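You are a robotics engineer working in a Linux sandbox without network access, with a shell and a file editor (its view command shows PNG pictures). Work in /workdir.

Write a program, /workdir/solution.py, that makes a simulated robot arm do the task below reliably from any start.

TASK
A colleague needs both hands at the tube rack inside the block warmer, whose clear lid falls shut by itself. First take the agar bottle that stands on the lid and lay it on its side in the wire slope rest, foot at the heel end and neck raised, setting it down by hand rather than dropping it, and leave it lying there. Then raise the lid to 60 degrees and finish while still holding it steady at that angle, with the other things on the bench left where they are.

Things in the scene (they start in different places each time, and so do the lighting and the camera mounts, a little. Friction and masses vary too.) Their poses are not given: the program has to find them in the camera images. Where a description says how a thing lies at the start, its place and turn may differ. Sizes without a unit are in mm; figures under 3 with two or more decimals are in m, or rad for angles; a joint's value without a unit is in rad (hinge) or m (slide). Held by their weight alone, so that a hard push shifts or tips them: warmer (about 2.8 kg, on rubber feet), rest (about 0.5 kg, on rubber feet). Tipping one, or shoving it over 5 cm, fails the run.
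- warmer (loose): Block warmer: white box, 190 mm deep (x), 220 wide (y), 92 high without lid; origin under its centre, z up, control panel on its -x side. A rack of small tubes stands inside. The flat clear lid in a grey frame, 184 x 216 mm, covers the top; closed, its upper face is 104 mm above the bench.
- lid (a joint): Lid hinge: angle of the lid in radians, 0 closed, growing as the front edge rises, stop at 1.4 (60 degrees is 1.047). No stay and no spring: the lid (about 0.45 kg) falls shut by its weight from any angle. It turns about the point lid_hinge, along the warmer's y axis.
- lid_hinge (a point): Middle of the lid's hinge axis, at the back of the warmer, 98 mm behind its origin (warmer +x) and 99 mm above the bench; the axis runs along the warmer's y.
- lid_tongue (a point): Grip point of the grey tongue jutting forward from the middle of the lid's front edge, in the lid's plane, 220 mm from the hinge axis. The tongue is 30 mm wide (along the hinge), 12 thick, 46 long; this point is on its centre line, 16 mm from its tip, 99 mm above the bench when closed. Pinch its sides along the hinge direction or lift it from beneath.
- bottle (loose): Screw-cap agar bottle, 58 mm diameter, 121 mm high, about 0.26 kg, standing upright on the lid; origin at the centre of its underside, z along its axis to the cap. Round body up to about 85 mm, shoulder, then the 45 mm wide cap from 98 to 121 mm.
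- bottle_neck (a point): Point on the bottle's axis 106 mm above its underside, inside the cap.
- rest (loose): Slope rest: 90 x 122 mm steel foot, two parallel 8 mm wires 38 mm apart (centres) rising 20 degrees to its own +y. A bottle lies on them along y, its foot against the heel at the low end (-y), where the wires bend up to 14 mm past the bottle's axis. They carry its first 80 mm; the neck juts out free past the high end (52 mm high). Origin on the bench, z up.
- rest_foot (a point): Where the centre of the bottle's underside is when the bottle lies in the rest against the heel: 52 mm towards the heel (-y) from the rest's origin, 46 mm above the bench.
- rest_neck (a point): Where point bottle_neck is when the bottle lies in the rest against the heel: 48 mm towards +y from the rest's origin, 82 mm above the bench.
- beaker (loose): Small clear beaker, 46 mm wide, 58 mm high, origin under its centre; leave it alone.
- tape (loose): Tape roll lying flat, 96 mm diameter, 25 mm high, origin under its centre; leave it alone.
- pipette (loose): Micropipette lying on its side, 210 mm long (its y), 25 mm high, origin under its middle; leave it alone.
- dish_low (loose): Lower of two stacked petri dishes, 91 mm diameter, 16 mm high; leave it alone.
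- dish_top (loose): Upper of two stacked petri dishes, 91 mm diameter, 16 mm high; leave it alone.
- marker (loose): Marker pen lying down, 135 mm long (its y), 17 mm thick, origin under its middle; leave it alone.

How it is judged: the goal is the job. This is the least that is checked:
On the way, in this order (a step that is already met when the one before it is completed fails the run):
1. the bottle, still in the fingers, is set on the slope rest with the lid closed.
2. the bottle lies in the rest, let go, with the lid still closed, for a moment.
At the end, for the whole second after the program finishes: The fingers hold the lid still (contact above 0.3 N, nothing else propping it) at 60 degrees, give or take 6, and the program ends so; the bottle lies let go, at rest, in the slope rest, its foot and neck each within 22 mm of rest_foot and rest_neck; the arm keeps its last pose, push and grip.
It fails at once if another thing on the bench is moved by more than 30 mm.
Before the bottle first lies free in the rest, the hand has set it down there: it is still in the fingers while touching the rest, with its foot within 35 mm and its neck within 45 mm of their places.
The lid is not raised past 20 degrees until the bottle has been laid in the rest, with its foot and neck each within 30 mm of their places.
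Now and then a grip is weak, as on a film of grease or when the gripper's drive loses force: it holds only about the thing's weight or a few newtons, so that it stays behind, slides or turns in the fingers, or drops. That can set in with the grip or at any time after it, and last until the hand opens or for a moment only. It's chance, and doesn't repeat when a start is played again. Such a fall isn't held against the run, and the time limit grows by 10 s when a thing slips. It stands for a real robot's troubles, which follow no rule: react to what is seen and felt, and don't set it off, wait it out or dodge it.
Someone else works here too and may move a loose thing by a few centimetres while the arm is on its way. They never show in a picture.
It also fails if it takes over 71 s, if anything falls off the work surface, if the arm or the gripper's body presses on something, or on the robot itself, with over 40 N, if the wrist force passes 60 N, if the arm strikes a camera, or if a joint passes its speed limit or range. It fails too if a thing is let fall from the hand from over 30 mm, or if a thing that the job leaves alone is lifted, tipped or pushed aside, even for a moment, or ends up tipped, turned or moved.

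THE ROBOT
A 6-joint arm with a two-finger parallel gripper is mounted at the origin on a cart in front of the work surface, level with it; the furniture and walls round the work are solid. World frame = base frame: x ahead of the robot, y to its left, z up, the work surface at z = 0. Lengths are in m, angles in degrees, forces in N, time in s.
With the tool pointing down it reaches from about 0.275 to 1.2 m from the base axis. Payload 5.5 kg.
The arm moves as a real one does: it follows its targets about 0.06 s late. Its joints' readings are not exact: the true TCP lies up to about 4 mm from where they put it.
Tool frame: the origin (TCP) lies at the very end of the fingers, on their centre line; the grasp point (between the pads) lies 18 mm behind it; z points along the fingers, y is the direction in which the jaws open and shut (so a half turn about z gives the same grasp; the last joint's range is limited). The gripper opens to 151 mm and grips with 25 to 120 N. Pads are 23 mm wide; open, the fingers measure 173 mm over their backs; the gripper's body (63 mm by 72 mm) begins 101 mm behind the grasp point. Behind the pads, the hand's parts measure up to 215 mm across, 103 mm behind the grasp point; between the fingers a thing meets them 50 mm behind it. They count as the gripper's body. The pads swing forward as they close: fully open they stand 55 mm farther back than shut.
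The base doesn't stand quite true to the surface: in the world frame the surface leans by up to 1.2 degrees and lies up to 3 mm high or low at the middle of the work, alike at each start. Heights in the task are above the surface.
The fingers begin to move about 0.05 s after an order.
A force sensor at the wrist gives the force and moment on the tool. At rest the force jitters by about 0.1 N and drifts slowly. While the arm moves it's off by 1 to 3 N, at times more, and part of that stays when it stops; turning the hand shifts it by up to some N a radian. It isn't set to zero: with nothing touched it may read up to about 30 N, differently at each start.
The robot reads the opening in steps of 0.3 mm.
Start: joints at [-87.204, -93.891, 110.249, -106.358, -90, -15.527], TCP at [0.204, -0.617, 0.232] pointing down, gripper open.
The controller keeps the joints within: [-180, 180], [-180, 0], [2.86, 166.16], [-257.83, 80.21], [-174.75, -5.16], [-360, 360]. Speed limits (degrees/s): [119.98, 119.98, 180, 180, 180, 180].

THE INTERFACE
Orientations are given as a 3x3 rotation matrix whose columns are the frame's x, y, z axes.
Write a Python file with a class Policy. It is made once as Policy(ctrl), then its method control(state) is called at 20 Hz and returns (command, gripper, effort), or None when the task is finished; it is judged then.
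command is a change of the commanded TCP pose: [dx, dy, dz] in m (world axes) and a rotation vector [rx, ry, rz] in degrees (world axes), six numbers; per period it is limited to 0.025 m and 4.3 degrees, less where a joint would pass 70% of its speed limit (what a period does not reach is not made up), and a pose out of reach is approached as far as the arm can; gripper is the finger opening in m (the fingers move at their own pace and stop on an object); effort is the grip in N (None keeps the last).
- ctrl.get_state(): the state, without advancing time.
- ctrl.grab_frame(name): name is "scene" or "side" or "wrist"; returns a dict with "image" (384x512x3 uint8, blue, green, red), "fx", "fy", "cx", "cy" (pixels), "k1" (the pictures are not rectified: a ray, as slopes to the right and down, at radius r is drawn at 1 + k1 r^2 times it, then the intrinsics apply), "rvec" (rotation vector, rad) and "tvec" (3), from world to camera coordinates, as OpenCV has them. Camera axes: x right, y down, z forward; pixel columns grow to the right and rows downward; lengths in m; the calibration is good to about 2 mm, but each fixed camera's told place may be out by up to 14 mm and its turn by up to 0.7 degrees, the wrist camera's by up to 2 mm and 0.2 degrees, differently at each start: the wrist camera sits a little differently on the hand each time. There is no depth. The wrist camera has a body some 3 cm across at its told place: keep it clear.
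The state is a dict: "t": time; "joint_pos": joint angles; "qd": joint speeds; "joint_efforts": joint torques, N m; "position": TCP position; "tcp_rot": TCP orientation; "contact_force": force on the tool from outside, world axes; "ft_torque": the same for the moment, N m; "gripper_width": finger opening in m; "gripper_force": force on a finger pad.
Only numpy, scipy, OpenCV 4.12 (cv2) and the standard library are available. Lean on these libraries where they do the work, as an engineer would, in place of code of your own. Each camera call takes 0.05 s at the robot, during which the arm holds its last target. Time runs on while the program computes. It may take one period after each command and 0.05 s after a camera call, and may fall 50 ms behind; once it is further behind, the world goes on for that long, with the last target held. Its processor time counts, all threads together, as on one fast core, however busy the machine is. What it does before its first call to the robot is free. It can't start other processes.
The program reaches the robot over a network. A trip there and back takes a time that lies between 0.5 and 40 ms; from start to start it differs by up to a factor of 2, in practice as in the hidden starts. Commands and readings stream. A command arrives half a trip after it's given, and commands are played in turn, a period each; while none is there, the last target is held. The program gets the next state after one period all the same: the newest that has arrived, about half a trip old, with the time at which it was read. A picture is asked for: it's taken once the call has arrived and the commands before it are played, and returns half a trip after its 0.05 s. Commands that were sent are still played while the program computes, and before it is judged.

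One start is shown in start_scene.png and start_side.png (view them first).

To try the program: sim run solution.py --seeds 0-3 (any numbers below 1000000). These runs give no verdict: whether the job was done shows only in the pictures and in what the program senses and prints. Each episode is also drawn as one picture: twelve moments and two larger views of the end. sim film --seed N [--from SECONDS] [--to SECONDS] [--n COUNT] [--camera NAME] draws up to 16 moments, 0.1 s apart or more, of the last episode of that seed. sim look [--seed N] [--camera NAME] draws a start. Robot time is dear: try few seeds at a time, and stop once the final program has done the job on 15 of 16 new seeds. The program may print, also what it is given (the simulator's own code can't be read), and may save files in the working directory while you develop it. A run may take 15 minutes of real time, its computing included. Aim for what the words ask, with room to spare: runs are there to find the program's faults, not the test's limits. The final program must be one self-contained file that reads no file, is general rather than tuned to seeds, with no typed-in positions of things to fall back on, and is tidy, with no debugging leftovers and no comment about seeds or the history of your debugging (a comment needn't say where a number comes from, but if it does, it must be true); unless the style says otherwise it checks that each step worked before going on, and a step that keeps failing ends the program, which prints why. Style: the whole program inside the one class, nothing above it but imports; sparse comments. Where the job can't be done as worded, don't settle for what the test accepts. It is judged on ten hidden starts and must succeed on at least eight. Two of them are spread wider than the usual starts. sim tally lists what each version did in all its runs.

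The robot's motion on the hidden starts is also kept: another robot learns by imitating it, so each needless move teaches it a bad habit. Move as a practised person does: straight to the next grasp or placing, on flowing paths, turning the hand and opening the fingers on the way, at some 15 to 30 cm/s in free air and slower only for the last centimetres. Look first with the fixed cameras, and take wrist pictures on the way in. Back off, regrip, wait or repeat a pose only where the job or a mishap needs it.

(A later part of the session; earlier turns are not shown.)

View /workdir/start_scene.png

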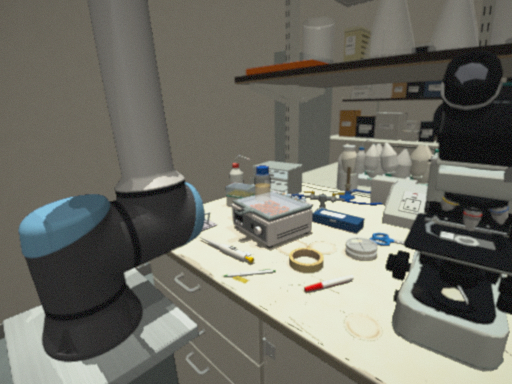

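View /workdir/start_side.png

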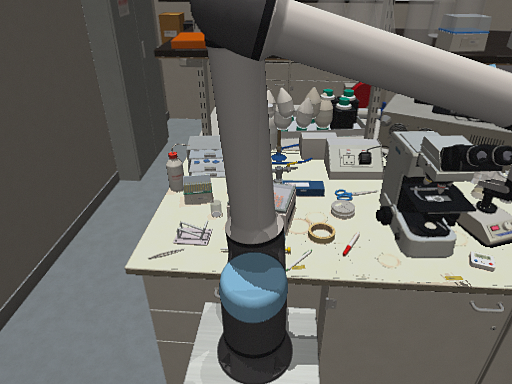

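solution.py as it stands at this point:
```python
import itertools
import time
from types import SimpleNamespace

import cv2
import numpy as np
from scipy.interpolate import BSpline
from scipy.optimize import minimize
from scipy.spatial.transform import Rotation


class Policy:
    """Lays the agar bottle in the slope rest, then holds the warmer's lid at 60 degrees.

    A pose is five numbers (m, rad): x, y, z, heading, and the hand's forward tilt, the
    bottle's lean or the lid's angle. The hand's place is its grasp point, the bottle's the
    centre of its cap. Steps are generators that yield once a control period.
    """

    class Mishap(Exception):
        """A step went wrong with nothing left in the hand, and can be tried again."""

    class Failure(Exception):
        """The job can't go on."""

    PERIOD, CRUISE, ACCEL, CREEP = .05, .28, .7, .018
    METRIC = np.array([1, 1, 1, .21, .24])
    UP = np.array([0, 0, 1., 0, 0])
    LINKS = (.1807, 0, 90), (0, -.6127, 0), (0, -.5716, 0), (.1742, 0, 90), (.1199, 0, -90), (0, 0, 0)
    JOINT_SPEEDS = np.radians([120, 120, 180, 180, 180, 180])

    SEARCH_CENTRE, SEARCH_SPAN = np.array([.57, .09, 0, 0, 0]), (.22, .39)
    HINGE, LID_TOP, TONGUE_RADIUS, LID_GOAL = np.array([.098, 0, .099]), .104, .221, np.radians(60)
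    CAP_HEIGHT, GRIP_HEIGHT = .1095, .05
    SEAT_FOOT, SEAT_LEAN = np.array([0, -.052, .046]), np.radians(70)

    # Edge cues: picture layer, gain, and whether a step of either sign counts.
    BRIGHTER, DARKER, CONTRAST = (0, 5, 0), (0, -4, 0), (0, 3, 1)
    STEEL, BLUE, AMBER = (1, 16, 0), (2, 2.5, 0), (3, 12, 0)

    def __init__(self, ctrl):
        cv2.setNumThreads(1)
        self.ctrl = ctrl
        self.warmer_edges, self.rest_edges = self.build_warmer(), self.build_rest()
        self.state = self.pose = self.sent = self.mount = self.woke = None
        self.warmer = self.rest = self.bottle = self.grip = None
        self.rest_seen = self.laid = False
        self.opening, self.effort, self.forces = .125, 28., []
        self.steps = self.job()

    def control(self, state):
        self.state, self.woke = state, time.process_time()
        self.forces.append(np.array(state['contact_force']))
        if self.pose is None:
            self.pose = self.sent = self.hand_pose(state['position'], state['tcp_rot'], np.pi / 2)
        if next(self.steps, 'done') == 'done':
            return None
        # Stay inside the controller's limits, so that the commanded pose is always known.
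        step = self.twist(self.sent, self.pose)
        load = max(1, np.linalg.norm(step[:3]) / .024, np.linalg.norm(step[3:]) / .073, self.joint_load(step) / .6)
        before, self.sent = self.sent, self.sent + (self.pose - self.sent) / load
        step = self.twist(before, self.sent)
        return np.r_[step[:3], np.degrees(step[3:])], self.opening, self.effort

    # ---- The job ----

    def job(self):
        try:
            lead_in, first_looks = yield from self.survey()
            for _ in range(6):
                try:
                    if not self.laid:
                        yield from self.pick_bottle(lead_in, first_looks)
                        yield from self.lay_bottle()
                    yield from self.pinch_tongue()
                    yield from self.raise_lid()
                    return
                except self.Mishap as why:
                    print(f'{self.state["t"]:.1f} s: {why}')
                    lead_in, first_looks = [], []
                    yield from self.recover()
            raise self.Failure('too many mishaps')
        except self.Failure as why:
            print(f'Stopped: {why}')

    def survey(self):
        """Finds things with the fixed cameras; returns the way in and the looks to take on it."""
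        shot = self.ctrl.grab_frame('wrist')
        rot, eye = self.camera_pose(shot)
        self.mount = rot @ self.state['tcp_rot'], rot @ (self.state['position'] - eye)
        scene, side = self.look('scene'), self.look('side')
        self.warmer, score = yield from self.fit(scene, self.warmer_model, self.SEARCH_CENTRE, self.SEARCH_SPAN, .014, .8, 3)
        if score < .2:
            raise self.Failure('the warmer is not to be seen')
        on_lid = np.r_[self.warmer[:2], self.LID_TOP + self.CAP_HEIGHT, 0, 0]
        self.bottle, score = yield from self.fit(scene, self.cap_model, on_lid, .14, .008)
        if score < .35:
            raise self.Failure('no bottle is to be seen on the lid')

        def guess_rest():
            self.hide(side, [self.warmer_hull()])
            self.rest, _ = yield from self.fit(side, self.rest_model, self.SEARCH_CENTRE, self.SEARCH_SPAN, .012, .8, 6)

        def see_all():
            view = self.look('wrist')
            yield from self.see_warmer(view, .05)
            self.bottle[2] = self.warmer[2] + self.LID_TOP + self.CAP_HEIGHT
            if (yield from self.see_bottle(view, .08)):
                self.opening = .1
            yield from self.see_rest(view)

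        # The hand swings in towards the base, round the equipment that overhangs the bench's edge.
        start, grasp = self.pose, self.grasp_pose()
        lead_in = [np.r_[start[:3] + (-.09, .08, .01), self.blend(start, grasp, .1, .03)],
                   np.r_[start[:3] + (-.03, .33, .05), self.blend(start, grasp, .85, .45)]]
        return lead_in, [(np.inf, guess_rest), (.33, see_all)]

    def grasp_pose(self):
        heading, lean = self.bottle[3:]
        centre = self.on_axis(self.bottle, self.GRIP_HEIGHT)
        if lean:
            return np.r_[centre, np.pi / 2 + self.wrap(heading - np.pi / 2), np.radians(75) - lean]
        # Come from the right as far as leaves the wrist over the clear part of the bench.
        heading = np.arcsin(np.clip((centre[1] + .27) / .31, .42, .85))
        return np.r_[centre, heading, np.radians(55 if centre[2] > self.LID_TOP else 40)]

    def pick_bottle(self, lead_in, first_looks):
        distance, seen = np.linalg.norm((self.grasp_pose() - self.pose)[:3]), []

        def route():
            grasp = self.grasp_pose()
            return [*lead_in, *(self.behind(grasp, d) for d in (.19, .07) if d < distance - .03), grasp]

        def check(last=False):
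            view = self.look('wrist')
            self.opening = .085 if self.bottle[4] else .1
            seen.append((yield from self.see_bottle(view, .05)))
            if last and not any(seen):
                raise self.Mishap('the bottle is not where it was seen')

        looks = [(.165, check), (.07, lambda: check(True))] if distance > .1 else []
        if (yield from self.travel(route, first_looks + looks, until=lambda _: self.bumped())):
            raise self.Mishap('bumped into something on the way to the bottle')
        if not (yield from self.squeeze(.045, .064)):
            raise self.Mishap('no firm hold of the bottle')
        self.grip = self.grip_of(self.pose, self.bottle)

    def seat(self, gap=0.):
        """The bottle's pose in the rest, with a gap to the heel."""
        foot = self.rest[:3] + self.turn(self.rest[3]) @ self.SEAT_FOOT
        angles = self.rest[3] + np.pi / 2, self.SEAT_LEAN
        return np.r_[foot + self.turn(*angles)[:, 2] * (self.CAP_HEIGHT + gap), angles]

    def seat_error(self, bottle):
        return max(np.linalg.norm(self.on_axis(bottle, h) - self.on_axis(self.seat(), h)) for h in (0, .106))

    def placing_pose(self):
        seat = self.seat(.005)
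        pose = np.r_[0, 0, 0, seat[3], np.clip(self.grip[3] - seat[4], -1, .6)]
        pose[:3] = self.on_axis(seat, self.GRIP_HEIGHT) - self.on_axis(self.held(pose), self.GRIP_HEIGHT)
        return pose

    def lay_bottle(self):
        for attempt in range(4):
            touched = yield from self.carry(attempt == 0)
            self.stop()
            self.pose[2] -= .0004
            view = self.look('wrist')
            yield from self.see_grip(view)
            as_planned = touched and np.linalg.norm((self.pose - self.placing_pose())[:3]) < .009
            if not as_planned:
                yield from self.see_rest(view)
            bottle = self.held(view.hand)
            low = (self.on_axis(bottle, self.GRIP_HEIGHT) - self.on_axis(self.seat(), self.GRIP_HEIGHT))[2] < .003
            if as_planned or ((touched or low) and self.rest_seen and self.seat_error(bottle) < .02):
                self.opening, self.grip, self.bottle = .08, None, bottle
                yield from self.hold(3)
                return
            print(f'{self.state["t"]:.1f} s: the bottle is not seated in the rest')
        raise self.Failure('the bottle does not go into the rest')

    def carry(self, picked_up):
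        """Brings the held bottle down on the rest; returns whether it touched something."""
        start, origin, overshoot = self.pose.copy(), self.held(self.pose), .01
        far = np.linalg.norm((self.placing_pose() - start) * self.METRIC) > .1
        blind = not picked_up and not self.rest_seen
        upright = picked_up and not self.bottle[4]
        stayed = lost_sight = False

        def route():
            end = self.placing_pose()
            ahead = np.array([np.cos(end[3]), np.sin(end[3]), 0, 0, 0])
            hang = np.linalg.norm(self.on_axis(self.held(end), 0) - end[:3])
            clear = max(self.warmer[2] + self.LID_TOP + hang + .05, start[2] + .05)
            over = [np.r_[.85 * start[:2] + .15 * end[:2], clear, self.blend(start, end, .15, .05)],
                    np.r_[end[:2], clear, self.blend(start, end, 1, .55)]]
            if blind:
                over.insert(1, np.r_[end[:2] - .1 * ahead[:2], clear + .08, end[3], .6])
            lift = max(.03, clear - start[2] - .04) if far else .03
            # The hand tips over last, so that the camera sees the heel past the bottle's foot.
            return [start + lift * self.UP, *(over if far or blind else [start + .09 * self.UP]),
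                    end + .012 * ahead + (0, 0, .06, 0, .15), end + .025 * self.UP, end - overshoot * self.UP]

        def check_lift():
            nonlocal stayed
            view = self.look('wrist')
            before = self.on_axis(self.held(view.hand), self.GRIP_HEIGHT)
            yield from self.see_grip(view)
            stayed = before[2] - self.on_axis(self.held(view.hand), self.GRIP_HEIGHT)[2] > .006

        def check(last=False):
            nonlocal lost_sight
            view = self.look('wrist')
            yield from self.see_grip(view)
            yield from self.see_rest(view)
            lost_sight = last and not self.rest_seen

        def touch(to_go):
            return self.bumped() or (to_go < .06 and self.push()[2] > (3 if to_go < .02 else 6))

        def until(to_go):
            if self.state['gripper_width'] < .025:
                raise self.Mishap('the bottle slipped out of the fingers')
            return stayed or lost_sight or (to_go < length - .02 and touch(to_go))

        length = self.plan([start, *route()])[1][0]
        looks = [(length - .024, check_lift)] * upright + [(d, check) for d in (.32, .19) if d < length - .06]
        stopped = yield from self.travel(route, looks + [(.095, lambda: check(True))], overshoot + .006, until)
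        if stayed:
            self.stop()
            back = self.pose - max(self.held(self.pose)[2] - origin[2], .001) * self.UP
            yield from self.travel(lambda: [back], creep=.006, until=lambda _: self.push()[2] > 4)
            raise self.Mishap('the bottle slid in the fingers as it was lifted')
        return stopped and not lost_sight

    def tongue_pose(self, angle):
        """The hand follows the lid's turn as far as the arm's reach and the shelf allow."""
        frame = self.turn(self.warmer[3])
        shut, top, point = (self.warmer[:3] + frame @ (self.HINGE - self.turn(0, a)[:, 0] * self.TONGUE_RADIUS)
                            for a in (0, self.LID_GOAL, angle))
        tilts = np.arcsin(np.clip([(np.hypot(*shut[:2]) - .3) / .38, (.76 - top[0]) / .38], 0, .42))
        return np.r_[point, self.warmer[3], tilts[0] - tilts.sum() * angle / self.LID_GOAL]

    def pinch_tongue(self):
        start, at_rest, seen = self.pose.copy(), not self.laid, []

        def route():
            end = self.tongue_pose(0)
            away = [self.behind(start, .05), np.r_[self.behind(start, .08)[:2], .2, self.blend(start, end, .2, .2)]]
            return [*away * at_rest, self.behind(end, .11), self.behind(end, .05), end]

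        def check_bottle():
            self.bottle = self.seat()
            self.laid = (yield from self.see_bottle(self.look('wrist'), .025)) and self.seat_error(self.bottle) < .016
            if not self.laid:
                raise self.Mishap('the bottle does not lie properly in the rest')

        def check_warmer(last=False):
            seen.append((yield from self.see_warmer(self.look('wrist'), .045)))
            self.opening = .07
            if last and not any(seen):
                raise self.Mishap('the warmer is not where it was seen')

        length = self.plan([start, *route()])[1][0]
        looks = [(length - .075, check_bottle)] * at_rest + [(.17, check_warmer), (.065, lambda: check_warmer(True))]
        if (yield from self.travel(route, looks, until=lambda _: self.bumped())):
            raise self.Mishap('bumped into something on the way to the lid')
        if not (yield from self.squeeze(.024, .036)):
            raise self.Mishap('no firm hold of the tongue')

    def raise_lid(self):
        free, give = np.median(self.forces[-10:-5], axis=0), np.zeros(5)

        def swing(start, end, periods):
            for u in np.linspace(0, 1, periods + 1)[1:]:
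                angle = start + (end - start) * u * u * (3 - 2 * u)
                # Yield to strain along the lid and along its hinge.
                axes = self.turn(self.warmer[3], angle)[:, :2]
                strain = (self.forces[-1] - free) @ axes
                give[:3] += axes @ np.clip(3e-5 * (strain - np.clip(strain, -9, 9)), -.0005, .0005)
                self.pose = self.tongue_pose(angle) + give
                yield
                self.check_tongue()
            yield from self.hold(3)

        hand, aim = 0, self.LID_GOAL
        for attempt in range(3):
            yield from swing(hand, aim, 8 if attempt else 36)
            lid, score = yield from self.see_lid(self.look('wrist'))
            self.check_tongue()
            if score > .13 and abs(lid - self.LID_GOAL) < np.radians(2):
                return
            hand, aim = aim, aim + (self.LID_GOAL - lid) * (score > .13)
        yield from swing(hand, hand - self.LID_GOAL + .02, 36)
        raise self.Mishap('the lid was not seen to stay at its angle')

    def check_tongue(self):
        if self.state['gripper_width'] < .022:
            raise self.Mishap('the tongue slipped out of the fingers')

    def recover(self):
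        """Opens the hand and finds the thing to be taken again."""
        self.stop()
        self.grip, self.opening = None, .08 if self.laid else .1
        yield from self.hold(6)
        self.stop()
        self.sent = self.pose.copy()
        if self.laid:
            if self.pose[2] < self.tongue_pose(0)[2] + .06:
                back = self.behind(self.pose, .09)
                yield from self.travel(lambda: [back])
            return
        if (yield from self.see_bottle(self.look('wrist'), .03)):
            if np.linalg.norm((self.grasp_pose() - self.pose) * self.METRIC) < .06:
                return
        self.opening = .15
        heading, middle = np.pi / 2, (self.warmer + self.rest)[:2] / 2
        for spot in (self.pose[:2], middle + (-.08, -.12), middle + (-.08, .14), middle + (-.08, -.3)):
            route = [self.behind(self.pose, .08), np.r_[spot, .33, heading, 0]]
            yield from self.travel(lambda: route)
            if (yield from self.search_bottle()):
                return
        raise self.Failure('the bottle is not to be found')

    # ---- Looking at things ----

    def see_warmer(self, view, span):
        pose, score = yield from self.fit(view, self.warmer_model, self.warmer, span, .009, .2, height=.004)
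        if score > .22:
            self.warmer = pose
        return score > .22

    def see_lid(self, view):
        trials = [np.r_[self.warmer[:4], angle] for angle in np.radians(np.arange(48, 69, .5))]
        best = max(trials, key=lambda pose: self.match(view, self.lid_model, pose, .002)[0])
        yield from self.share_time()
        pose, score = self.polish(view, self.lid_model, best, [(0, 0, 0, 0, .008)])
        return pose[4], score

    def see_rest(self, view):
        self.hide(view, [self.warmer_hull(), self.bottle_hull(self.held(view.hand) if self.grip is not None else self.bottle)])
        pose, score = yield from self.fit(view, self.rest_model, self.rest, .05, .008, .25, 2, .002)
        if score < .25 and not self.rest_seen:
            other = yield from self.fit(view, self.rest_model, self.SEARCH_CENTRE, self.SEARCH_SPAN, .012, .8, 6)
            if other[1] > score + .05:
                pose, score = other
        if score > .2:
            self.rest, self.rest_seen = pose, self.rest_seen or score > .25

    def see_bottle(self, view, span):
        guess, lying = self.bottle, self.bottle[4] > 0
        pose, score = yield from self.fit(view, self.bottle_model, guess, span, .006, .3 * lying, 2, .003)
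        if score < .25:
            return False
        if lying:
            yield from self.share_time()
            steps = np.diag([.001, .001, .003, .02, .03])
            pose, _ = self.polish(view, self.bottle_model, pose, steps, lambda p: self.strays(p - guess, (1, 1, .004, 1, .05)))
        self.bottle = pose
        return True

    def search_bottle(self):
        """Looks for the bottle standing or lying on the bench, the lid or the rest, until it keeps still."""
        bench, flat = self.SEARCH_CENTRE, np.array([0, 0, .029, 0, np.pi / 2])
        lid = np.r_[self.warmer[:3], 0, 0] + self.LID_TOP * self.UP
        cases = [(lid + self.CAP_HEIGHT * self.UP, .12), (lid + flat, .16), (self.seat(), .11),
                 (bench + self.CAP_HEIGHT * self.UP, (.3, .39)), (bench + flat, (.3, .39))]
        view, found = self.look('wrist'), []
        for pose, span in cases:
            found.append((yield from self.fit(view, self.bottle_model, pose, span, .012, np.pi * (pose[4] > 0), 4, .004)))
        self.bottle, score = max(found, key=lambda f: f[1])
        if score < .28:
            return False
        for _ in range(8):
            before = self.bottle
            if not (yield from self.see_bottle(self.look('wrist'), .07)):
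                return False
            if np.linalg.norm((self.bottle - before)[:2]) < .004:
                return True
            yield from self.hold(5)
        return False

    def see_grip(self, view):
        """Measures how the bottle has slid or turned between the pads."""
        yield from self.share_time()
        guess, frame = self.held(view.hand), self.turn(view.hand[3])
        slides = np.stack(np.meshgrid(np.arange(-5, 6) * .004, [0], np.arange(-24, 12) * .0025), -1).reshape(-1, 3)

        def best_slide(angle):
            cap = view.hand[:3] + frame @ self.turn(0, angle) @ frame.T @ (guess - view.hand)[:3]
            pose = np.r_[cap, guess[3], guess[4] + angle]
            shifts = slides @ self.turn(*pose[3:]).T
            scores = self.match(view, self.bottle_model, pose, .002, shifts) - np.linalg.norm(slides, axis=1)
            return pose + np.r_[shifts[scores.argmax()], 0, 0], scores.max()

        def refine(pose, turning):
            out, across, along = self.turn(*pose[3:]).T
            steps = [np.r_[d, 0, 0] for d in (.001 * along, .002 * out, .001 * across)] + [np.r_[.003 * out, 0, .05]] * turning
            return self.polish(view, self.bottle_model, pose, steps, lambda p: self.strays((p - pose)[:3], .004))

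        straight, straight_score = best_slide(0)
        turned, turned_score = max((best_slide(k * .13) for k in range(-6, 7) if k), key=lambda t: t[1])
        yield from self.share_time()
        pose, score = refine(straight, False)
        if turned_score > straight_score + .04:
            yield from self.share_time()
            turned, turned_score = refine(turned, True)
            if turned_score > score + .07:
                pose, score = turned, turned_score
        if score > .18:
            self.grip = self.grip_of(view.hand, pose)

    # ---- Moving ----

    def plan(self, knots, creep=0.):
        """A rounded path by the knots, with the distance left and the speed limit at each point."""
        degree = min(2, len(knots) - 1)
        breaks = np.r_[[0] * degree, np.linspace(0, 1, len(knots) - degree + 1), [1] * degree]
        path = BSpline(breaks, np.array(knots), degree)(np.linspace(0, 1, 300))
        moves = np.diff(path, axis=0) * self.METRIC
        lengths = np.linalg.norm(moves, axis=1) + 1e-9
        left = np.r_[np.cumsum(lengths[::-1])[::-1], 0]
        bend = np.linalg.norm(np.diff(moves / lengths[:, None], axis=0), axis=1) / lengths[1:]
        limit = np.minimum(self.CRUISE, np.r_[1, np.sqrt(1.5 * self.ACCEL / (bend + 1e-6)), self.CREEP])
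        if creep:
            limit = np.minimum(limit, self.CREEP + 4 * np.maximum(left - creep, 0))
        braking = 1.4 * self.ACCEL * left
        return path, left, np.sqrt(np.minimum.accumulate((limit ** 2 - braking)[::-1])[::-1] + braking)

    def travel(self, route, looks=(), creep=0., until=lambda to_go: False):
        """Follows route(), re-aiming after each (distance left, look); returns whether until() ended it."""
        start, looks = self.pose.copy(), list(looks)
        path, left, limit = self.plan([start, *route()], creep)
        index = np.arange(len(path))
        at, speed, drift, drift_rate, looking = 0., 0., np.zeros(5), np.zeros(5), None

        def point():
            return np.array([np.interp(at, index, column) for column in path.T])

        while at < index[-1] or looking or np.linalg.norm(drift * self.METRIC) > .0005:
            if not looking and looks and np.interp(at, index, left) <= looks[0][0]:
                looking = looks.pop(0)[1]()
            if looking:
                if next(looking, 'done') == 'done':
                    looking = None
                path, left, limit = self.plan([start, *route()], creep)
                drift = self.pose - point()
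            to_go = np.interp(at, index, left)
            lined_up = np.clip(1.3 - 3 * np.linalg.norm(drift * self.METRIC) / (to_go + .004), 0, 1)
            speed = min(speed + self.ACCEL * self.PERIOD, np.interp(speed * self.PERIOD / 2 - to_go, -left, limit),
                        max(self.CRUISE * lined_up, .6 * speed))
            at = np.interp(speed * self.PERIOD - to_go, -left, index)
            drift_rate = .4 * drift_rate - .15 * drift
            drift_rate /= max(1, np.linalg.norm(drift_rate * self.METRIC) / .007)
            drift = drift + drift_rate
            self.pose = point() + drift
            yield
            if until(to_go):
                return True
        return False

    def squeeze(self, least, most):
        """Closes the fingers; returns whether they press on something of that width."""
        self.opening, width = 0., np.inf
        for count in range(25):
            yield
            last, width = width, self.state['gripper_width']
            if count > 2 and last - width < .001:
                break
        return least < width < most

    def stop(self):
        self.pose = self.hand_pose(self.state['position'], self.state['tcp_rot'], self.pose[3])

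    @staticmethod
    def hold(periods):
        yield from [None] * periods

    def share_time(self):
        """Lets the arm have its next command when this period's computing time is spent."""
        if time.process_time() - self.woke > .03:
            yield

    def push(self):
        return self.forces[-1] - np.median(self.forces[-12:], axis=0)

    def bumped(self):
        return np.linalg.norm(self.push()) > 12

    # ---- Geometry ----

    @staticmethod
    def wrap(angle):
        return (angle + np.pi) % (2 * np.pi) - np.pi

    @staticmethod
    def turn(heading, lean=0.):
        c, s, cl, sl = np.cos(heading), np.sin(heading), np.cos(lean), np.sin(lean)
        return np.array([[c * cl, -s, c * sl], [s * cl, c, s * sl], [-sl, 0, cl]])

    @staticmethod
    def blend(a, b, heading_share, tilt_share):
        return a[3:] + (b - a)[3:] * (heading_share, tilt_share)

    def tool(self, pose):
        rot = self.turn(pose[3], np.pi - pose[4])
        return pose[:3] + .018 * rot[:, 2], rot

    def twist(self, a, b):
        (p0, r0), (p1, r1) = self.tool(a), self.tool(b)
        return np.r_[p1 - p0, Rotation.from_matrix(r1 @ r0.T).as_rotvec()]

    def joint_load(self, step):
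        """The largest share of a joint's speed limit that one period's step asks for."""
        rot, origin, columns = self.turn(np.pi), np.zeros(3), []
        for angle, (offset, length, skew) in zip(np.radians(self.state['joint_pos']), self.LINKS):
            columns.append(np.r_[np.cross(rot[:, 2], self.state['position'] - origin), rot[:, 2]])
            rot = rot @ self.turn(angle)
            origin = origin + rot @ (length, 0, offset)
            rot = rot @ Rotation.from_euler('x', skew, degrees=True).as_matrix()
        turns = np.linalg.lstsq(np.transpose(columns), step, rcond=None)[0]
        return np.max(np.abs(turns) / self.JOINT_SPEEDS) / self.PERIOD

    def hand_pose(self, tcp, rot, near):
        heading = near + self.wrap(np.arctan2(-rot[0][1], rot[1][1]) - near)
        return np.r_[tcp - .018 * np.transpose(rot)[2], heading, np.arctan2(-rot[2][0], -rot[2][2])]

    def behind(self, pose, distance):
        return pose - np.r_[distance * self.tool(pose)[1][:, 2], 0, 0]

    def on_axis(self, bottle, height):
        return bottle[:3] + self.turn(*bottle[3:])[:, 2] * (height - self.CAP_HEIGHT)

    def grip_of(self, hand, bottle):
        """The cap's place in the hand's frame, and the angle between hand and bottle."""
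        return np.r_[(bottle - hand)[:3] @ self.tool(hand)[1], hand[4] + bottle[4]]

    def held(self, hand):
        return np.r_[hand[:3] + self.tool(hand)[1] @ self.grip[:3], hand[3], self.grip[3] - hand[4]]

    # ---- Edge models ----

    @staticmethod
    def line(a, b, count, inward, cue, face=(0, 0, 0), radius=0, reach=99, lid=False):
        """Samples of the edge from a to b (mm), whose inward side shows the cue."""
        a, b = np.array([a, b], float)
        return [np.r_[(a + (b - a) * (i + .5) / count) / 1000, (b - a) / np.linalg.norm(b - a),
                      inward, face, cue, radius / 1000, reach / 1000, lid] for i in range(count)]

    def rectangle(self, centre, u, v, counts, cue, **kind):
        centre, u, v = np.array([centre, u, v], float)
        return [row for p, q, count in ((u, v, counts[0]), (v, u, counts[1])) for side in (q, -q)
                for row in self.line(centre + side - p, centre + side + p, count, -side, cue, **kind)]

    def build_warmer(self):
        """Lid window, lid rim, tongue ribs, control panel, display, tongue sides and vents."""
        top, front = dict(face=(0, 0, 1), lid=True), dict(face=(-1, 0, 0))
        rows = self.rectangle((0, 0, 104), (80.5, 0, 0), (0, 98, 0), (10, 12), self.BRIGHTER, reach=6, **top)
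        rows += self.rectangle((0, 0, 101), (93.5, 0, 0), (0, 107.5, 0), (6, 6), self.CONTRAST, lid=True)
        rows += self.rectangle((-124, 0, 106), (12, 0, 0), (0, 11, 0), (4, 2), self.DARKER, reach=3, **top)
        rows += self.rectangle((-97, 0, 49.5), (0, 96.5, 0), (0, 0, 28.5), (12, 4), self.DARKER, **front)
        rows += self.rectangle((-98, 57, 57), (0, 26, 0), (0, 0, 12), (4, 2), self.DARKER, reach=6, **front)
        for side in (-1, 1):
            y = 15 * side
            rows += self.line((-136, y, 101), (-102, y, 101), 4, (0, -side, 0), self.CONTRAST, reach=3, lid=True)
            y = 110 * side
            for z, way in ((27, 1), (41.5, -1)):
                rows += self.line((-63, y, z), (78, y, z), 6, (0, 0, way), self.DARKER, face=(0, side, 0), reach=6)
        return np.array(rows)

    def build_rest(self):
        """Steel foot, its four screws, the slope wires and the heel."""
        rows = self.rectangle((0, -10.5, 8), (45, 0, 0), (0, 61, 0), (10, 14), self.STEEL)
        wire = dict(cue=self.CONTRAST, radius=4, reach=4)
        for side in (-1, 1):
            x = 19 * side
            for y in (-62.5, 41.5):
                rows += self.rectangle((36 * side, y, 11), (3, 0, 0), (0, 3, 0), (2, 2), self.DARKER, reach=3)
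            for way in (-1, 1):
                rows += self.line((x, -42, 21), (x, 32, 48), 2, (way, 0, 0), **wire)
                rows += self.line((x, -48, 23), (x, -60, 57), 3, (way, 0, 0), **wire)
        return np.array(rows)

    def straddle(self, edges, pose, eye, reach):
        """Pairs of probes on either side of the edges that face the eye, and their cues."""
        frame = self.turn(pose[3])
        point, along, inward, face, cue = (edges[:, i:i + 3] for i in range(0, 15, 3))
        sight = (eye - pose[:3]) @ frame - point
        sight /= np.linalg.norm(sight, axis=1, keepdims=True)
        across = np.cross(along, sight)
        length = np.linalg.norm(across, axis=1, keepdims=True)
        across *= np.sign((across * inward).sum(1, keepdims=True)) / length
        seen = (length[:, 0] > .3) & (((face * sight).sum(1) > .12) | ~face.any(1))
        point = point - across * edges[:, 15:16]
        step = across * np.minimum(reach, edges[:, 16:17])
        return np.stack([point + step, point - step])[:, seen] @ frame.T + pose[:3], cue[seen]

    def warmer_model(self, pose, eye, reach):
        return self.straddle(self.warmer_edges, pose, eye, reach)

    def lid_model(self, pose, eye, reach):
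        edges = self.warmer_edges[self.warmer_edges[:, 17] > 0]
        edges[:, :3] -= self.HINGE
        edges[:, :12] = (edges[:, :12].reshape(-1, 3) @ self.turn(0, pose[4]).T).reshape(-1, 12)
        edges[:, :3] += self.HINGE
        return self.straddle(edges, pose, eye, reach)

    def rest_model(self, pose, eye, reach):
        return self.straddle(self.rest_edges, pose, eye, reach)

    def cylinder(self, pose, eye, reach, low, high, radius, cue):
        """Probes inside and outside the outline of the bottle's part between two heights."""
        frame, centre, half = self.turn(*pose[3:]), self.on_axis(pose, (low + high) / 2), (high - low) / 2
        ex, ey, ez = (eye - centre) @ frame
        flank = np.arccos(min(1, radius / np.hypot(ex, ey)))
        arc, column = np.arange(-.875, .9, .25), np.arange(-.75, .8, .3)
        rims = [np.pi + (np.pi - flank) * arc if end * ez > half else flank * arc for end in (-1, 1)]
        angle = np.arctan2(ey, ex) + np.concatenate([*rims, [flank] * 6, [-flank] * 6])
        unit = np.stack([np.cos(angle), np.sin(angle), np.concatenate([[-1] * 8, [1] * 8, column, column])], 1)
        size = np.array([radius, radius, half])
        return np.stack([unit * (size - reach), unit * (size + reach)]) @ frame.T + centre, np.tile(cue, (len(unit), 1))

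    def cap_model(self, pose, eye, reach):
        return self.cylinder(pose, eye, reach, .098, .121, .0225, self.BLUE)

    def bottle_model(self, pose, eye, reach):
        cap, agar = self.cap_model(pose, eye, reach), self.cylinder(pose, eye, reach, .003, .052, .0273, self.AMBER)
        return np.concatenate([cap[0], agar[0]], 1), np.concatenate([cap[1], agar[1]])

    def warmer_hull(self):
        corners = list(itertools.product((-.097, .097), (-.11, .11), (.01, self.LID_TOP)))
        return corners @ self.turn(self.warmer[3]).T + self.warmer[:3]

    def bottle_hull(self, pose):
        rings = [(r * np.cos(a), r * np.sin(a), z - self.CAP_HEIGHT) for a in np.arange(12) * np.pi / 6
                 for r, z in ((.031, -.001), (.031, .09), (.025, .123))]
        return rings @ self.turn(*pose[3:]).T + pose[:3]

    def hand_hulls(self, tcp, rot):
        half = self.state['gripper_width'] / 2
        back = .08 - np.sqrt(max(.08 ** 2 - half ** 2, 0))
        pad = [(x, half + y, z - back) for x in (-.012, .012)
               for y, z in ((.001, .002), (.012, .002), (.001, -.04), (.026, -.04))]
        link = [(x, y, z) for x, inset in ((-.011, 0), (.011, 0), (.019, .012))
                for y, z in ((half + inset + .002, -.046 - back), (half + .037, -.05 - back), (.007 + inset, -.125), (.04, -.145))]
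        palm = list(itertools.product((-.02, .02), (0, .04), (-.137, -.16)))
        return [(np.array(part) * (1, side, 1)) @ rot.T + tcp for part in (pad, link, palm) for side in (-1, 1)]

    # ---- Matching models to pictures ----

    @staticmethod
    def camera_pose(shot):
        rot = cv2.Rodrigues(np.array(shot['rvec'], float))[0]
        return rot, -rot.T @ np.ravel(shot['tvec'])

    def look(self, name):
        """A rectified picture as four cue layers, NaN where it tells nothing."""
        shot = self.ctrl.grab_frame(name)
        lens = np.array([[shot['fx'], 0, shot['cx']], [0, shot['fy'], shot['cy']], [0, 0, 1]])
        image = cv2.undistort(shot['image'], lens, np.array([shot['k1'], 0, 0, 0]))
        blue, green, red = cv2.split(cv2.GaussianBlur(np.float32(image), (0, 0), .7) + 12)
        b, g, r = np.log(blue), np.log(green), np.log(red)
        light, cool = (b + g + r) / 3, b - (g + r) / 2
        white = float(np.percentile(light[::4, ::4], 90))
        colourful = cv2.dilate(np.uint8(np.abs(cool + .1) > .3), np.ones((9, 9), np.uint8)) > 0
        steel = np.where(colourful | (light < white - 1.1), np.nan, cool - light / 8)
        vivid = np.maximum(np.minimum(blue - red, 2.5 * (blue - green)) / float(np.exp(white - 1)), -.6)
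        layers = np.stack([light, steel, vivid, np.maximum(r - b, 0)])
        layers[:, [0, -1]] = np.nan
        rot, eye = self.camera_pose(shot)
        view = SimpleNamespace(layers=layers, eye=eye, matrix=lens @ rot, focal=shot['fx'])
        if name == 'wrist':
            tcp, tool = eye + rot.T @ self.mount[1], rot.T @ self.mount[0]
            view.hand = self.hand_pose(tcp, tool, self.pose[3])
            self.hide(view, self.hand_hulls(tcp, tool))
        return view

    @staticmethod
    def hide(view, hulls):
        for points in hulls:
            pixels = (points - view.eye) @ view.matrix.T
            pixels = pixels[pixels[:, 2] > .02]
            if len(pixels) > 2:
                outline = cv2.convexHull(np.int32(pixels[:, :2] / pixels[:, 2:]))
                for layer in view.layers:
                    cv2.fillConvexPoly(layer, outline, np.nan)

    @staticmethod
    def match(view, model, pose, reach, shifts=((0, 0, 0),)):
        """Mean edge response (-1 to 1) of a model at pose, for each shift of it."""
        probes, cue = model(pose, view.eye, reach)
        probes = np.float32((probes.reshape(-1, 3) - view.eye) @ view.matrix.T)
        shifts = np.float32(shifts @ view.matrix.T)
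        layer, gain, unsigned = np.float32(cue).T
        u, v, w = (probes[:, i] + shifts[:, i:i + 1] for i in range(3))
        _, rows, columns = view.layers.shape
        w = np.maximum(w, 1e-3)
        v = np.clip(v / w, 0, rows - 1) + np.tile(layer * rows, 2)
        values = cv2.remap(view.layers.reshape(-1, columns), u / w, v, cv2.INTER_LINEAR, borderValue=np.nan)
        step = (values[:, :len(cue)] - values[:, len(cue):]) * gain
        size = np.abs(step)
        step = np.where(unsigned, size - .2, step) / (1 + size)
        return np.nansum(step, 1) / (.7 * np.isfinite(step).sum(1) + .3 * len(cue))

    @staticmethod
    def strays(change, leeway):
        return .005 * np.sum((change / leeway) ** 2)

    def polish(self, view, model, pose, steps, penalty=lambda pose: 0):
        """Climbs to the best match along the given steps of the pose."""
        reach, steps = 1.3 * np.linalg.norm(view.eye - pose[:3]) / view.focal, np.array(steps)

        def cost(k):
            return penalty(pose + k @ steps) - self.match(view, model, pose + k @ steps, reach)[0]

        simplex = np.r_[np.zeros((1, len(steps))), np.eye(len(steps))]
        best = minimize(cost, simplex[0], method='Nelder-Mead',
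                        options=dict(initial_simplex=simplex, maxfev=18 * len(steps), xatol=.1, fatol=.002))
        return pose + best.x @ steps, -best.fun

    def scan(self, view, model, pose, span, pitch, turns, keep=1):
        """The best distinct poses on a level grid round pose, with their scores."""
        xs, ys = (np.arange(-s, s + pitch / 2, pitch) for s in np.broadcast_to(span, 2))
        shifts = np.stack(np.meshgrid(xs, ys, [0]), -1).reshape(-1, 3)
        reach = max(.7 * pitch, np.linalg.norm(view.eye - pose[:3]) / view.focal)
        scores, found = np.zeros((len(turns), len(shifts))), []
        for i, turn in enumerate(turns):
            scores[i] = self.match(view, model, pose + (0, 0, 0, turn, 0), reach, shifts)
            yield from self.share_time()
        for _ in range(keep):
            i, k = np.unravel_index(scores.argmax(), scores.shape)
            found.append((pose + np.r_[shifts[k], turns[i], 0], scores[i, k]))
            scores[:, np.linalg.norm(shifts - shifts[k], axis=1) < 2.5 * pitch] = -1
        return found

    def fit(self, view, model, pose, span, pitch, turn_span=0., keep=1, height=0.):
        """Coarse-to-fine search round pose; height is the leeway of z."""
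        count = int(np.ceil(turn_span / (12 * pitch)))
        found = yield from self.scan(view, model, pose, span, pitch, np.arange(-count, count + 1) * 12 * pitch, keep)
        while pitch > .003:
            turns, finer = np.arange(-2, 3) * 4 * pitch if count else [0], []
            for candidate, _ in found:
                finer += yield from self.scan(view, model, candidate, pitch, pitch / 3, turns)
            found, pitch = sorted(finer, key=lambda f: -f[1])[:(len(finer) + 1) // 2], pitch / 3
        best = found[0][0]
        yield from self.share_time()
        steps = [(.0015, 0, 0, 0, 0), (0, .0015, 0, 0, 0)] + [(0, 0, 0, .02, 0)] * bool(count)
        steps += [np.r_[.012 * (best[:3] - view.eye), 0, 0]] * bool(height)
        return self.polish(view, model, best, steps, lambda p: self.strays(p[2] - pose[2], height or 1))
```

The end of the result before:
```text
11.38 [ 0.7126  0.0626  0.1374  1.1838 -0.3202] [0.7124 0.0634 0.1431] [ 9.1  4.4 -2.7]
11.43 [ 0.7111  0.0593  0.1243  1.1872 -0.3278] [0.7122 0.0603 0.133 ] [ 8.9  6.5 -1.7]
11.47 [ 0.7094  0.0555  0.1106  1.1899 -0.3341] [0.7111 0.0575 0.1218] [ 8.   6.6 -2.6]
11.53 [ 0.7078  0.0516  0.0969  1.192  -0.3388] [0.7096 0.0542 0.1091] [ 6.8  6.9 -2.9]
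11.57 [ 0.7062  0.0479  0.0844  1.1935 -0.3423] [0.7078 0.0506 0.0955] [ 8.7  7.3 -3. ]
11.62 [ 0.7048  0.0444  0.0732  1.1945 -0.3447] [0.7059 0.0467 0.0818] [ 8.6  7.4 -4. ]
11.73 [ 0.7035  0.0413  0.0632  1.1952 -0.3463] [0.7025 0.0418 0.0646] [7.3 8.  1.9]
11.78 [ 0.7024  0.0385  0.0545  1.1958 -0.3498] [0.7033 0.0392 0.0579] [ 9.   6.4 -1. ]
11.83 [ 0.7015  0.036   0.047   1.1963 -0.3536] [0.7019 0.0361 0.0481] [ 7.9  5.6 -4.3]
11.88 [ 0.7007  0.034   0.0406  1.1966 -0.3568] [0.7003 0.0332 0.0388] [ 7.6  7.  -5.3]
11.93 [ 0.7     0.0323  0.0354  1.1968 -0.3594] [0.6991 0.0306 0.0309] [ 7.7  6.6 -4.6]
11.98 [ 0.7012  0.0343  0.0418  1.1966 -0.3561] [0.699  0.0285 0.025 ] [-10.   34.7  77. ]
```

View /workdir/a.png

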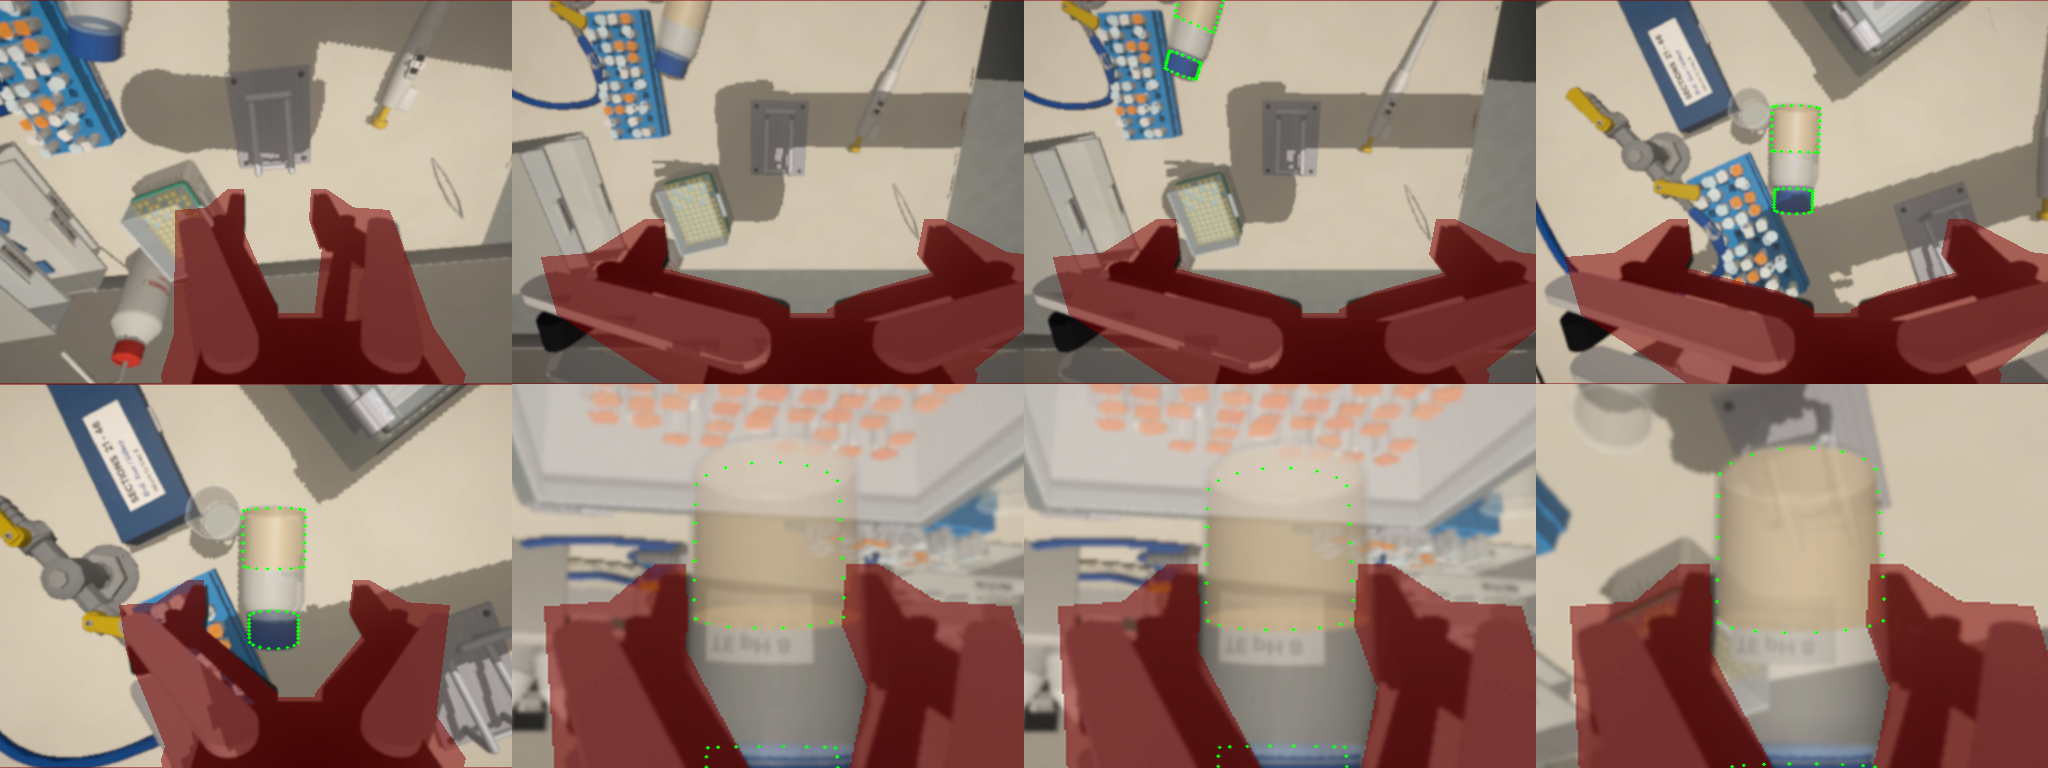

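```bash
cd /workdir; python3 - <<'E'
exec(open('ed.py').read())
between("    def see_bottle(","    def search_bottle",'''    def see_bottle(self, view, span):
        pose, score = yield from self.fit(view, self.bottle_model, self.bottle, span, .006, .3 * (self.bottle[4] > 0), 2, .002)
        if score > .25:
            self.bottle = pose
        return score > .25

''')
between("        def check_lift","        def check(last","""        def check_lift():
            nonlocal stayed
            view, sags = self.look('wrist'), np.arange(-.004, .03, .001)
            scores = self.match(view, self.bottle_model, self.held(view.hand), .0015, np.outer(sags, (0, 0, -1)))
            stayed = scores[sags > .006].max() > scores[sags < .004].max() + .08
            if stayed:
                self.grip = self.grip_of(view.hand, self.held(view.hand) - sags[scores.argmax()] * self.UP)
            yield from self.share_time()

""")
rep("CAP_HEIGHT, GRIP_HEIGHT = .1095, .05","CAP_HEIGHT, GRIP_HEIGHT = .1095, .053")
between("        heading, lean = self.bottle[3:]\n","        # Come from","""        heading, lean = self.bottle[3:]
        if lean:
            centre = self.on_axis(self.bottle, self.lying_holds[0]) + (0, 0, .005)
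            return np.r_[centre, np.pi / 2 + self.wrap(heading - np.pi / 2), np.radians(75) - lean]
        centre = self.on_axis(self.bottle, self.GRIP_HEIGHT)
""")
rep("        self.rest_seen = self.laid = False\n","        self.rest_seen = self.laid = False\n        self.lying_holds = np.array([.05, .028, .07])\n")
rep("""        distance, seen = np.linalg.norm((self.grasp_pose() - self.pose)[:3]), []
""","""        distance, lying, seen = np.linalg.norm((self.grasp_pose() - self.pose)[:3]), self.bottle[4] > 0, []
""")
rep("self.opening = .085 if self.bottle[4] else .1","self.opening = .072 if lying else .1")
rep("""        if (yield from self.travel(route, first_looks + looks, until=lambda _: self.bumped())):
""","""        # A fallen bottle may lie close to other things: feel the way down, and after a bump try another hold.
        if (yield from self.travel(route, first_looks + looks, .035 * lying, lambda to_go: self.bumped(5 if lying and to_go < .045 else 12))):
            self.lying_holds = np.roll(self.lying_holds, -1)
""")
rep("""    def bumped(self):
        return np.linalg.norm(self.push()) > 12""","""    def bumped(self, force=12):
        return np.linalg.norm(self.push()) > force""")
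rep("overshoot + .006, until","overshoot + .007, until")
rep("(to_go < .06 and self.push()[2] > (3 if to_go < .02 else 6))","(to_go < .06 and self.push()[2] > (3.5 if to_go < .022 else 6))")
rep("[:3]) < .009","[:3]) < .01")
rep("if self.state['gripper_width'] < .025:","if self.state['gripper_width'] < .033:")
between("        self.grip, self.opening = None, .08 if","        raise self.Failure('the bottle is not to be found')","""        if self.opening == 0:
            self.opening = .072
        self.grip = None
        yield from self.hold(6)
        self.stop()
        self.sent = self.pose.copy()
        if self.laid:
            if self.pose[2] < self.tongue_pose(0)[2] + .06:
                back = self.behind(self.pose, .09)
                yield from self.travel(lambda: [back])
            return
        if (yield from self.see_bottle(self.look('wrist'), .03)):
            offset = np.linalg.norm((self.grasp_pose() - self.pose) * self.METRIC)
            if offset < .05 and not self.bottle[4]:
                return
            if offset < .1:
                back = self.behind(self.pose, .11)
                yield from self.travel(lambda: [back])
                return
        middle = (self.warmer + self.rest)[:2] / 2
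        for spot in (self.pose[:2] + (0, -.08), middle + (-.05, -.14), middle + (-.05, .12), middle + (-.08, -.3)):
            route = [self.behind(self.pose, .08), np.r_[spot, .33, np.pi / 2, 0]]
            yield from self.travel(lambda: route)
            self.opening = .15
            yield from self.hold(8)
            if (yield from self.search_bottle()):
                self.opening = .1
                return
""")
done()
E
mkf(){ (cat solution.py wrap.py; echo "PHASE,START,LEN,GAP=$2"; cat fault.py) > $1; }
mkf f1.py "'bottle',18,6,.008"; mkf f2.py "'bottle',32,6,.008"; mkf f3.py "'bottle',22,8,.0017"
(sim run f1.py --seeds 15; sim run f2.py --seeds 16; sim run f3.py --seeds 17) | cut -c1-170 | grep -v -- '->  *\[.*\]$'
```

```text
seed 15: ran (28.32 s)
  peaks (forces smoothed over 0.04 s; joint_speed as a share of its limit): {'wrist_N': 13.51, 'joint_speed': 0.37}
  printed:
    d/q_19821_21217.pkl
    0.47 warmer_model W [ 0.5923  0.065   0.     -0.404   0.    ] 0.46
    0.52 cap_model  [0.6153 0.0618 0.2135 0.     0.    ] 0.72
    0.92 rest_model W [0.4762 0.3356 0.     0.2322 0.    ] 0.40
    3.23 warmer_model  [ 0.5921  0.078   0.0054 -0.3962  0.    ] 0.29
    3.28 bottle_model  [0.6187 0.0829 0.2174 0.     0.    ] 0.36
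    3.33 rest_model  [0.4956 0.3546 0.0005 0.2605 0.    ] 0.22
    3.68 rest_model W [0.4958 0.3557 0.     0.2596 0.    ] 0.22
    3.89 bottle_model  [0.6168 0.082  0.2152 0.     0.    ] 0.37
    4.30 bottle_model  [0.6122 0.0757 0.2153 0.     0.    ] 0.40
    6.12 FAULT
    6.67 grip [-0.0462  0.     -0.0326  0.9599] -0.03 w 0.0336 f 0
    6.7 s: the bottle slipped out of the fingers
    7.13 bottle_model  [0.5762 0.0397 0.2153 0.     0.    ] -0.00
    8.79 bottle_model  [0.5863 0.1162 0.2161 0.     0.    ] 0.23
    9.09 bottle_model  [ 0.4876  0.246   0.1347 -2.8548  1.5708] 0.21
    9.29 bottle_model  [0.5429 0.362  0.0789 1.8905 1.2217] 0.38
    9.34 bottle_model W [0.5799 0.0347 0.1077 0.     0.    ] 0.24
    10.14 bottle_model W [0.5453 0.3836 0.0279 1.8359 1.5708] 0.51
    10.30 bottle_model  [0.5455 0.3837 0.0277 1.8316 1.5708] 0.52
    10.30    -> [0.5455 0.3837 0.0277 1.8316 1.5708] seat err 0.0861
    11.47 bottle_model  [0.5469 0.3833 0.0273 1.839  1.5708] 0.56
    11.47    -> [0.5469 0.3833 0.0273 1.839  1.5708] seat err 0.0876
    11.88 bottle_model  [0.5469 0.3814 0.0266 1.8397 1.5708] 0.52
    11.88    -> [0.5469 0.3814 0.0266 1.8397 1.5708] seat err 0.0885
    13.5 s: bumped into something on the way to the bottle
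    13.88 bottle_model  [0.5461 0.3825 0.0278 1.8463 1.5708] 0.42
    13.88    -> [0.5461 0.3825 0.0278 1.8463 1.5708] seat err 0.0869
    14.90 bottle_model  [0.5466 0.3831 0.0286 1.8313 1.5708] 0.55
    14.90    -> [0.5466 0.3831 0.0286 1.8313 1.5708] seat err 0.0865
    15.41 bottle_model  [0.5469 0.3809 0.0276 1.8414 1.5708] 0.48
    15.41    -> [0.5469 0.3809 0.0276 1.8414 1.5708] seat err 0.0879
    16.4 s: bumped into something on the way to the bottle
    16.77 bottle_model  [0.5453 0.383  0.0269 1.8506 1.5708] 0.41
    16.77    -> [0.5453 0.383  0.0269 1.8506 1.5708] seat err 0.0868
    17.73 bottle_model  [0.546  0.3819 0.0271 1.8414 1.5708] 0.53
    17.73    -> [0.546  0.3819 0.0271 1.8414 1.5708] seat err 0.0873
    18.24 bottle_model  [0.5463 0.3825 0.0269 1.8424 1.5708] 0.52
    18.24    -> [0.5463 0.3825 0.0269 1.8424 1.5708] seat err 0.0876
    19.4 s: bumped into something on the way to the bottle
    19.80 bottle_model  [0.5466 0.3821 0.0279 1.8437 1.5708] 0.48
    19.80    -> [0.5466 0.3821 0.0279 1.8437 1.5708] seat err 0.0872
    20.82 bottle_model  [0.5465 0.3817 0.028  1.8402 1.5708] 0.55
    20.82    -> [0.5465 0.3817 0.028  1.8402 1.5708] seat err 0.0872
    21.38 bottle_model  [0.5468 0.3811 0.0271 1.8418 1.5708] 0.52
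    21.38    -> [0.5468 0.3811 0.0271 1.8418 1.5708] seat err 0.0881
    22.9 s: bumped into something on the way to the bottle
    23.28 bottle_model  [0.5459 0.3821 0.0271 1.8474 1.5708] 0.43
    23.28    -> [0.5459 0.3821 0.0271 1.8474 1.5708] seat err 0.0873
    24.25 bottle_model  [0.5465 0.3829 0.0277 1.8343 1.5708] 0.55
    24.25    -> [0.5465 0.3829 0.0277 1.8343 1.5708] seat err 0.0871
    24.76 bottle_model  [0.5467 0.3809 0.027  1.8418 1.5708] 0.48
    24.76    -> [0.5467 0.3809 0.027  1.8418 1.5708] seat err 0.0882
    25.8 s: bumped into something on the way to the bottle
    26.17 bottle_model  [0.5449 0.383  0.0263 1.854  1.5708] 0.41
    26.17    -> [0.5449 0.383  0.0263 1.854  1.5708] seat err 0.0868
    Stopped: too many mishaps
    slow [(0.0, 118), (3.3, 82), (10.1, 99), (11.9, 84), (19.8, 77)]
seed 15 drawn, picture: /workdir/pics/film_41_15.png
1 run
seed 16: ran (14.62 s)
  peaks (forces smoothed over 0.04 s; joint_speed as a share of its limit): {'wrist_N': 24.32, 'joint_speed': 0.43}; upsets: ['rest was moved 20 mm at 4.3 s']
  printed:
    d/q_19974_13597.pkl
    0.52 warmer_model W [ 0.5835 -0.0273  0.     -0.2827  0.    ] 0.41
    0.57 cap_model  [0.5633 0.0142 0.2135 0.     0.    ] 0.71
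    0.97 rest_model W [0.7149 0.3087 0.     0.274  0.    ] 0.33
    3.08 warmer_model  [ 0.5818 -0.0177  0.0053 -0.26    0.    ] 0.31
    3.13 bottle_model  [0.5715 0.0325 0.2179 0.     0.    ] 0.44
    3.18 rest_model  [ 0.7685  0.3495 -0.0001  0.0364  0.    ] 0.13
    3.48 rest_model W [0.4832 0.2274 0.     0.0255 0.    ] 0.26
    3.75 bottle_model  [0.5691 0.0279 0.2181 0.     0.    ] 0.47
    4.16 bottle_model  [0.5676 0.0239 0.2179 0.     0.    ] 0.44
    6.23 grip [-0.0474  0.0007 -0.0313  0.9599] 0.43 w 0.0556 f 30
    6.28 rest_model  [0.5005 0.2116 0.0011 0.0036 0.    ] 0.35
    6.74 grip [-0.0469  0.0006 -0.0321  0.9599] 0.44 w 0.0556 f 30
    6.74 FAULT
    6.79 rest_model  [0.5005 0.211  0.0012 0.0088 0.    ] 0.40
    7.20 grip [-0.022   0.001   0.0138  0.5066] 0.22 w 0.0586 f 0
    7.25 rest_model  [0.5004 0.211  0.0011 0.0244 0.    ] 0.35
    7.30 touch True [ 0.0019 -0.0391 -0.0018]
    7.52 grip [-0.0341  0.0005  0.0007  0.6664] 0.32 w 0.0411 f 23
    7.57 rest_model  [0.5    0.2111 0.0012 0.0196 0.    ] 0.35
    8.32 bottle_model  [0.4987 0.2652 0.0858 1.6653 1.2217] 0.39
    8.32    -> [0.4987 0.2652 0.0858 1.6653 1.2217] seat err 0.0083
    9.73 warmer_model  [ 0.5824 -0.0206  0.0028 -0.2535  0.    ] 0.38
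    10.35 warmer_model  [ 0.5833 -0.0208  0.0007 -0.2566  0.    ] 0.37
    13.32 lid 60.4 0.30 w 0.028952 f 29.6
    slow [(0.0, 136), (3.2, 77), (13.2, 85)]
seed 16 drawn, picture: /workdir/pics/film_42_16.png
1 run
seed 17: stopped at 12.33 s: the force at the wrist passed 60 N (12.33 s)
  peaks (forces smoothed over 0.04 s; joint_speed as a share of its limit): {'wrist_N': 67.42, 'joint_speed': 0.5}
  printed:
    d/q_20056_31243.pkl
    0.47 warmer_model W [ 0.6038 -0.0463  0.     -0.0113  0.    ] 0.41
    0.52 cap_model  [ 0.579  -0.0452  0.2135  0.      0.    ] 0.76
    0.92 rest_model W [0.6828 0.3066 0.     0.2653 0.    ] 0.31
    2.98 warmer_model  [ 0.5864 -0.0612  0.0053 -0.0007  0.    ] 0.35
    3.02 bottle_model  [ 0.5543 -0.0661  0.2192  0.      0.    ] 0.43
    3.08 rest_model  [ 0.681   0.3153 -0.0001  0.5076  0.    ] 0.09
    3.42 rest_model W [0.4404 0.1974 0.     0.0829 0.    ] 0.34
    3.59 bottle_model  [ 0.5533 -0.0681  0.2179  0.      0.    ] 0.44
    4.00 bottle_model  [ 0.56   -0.0619  0.2183  0.      0.    ] 0.38
    6.01 FAULT
    6.32 grip [-0.0087  0.0009  0.0285  0.9599] 0.62 w 0.0572 f 0
    6.37 rest_model  [0.4385 0.1894 0.0009 0.0882 0.    ] 0.43
    6.7 s: the bottle slipped out of the fingers
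    7.12 bottle_model  [ 0.524  -0.0979  0.2183  0.      0.    ] -0.00
    8.68 bottle_model  [0.6526 0.0708 0.2185 0.     0.    ] 0.23
    8.98 bottle_model  [ 0.614   0.0685  0.1347 -0.0071  1.5708] 0.28
    9.18 bottle_model  [0.5524 0.1472 0.0844 1.6172 1.2217] 0.13
    9.23 bottle_model W [ 0.7772 -0.0146  0.109   0.      0.    ] 0.24
    10.03 bottle_model W [ 0.654   0.0741  0.0249 -0.024   1.5708] 0.54
    10.19 bottle_model  [ 0.6542  0.0745  0.0242 -0.0193  1.5708] 0.55
    10.19    -> [ 0.6542  0.0745  0.0242 -0.0193  1.5708] seat err 0.2768
    11.96 bottle_model  [ 0.6544  0.0755  0.0232 -0.0248  1.5708] 0.54
    11.96    -> [ 0.6544  0.0755  0.0232 -0.0248  1.5708] seat err 0.2766
seed 17 drawn, picture: /workdir/pics/film_43_17.png
1 run
```

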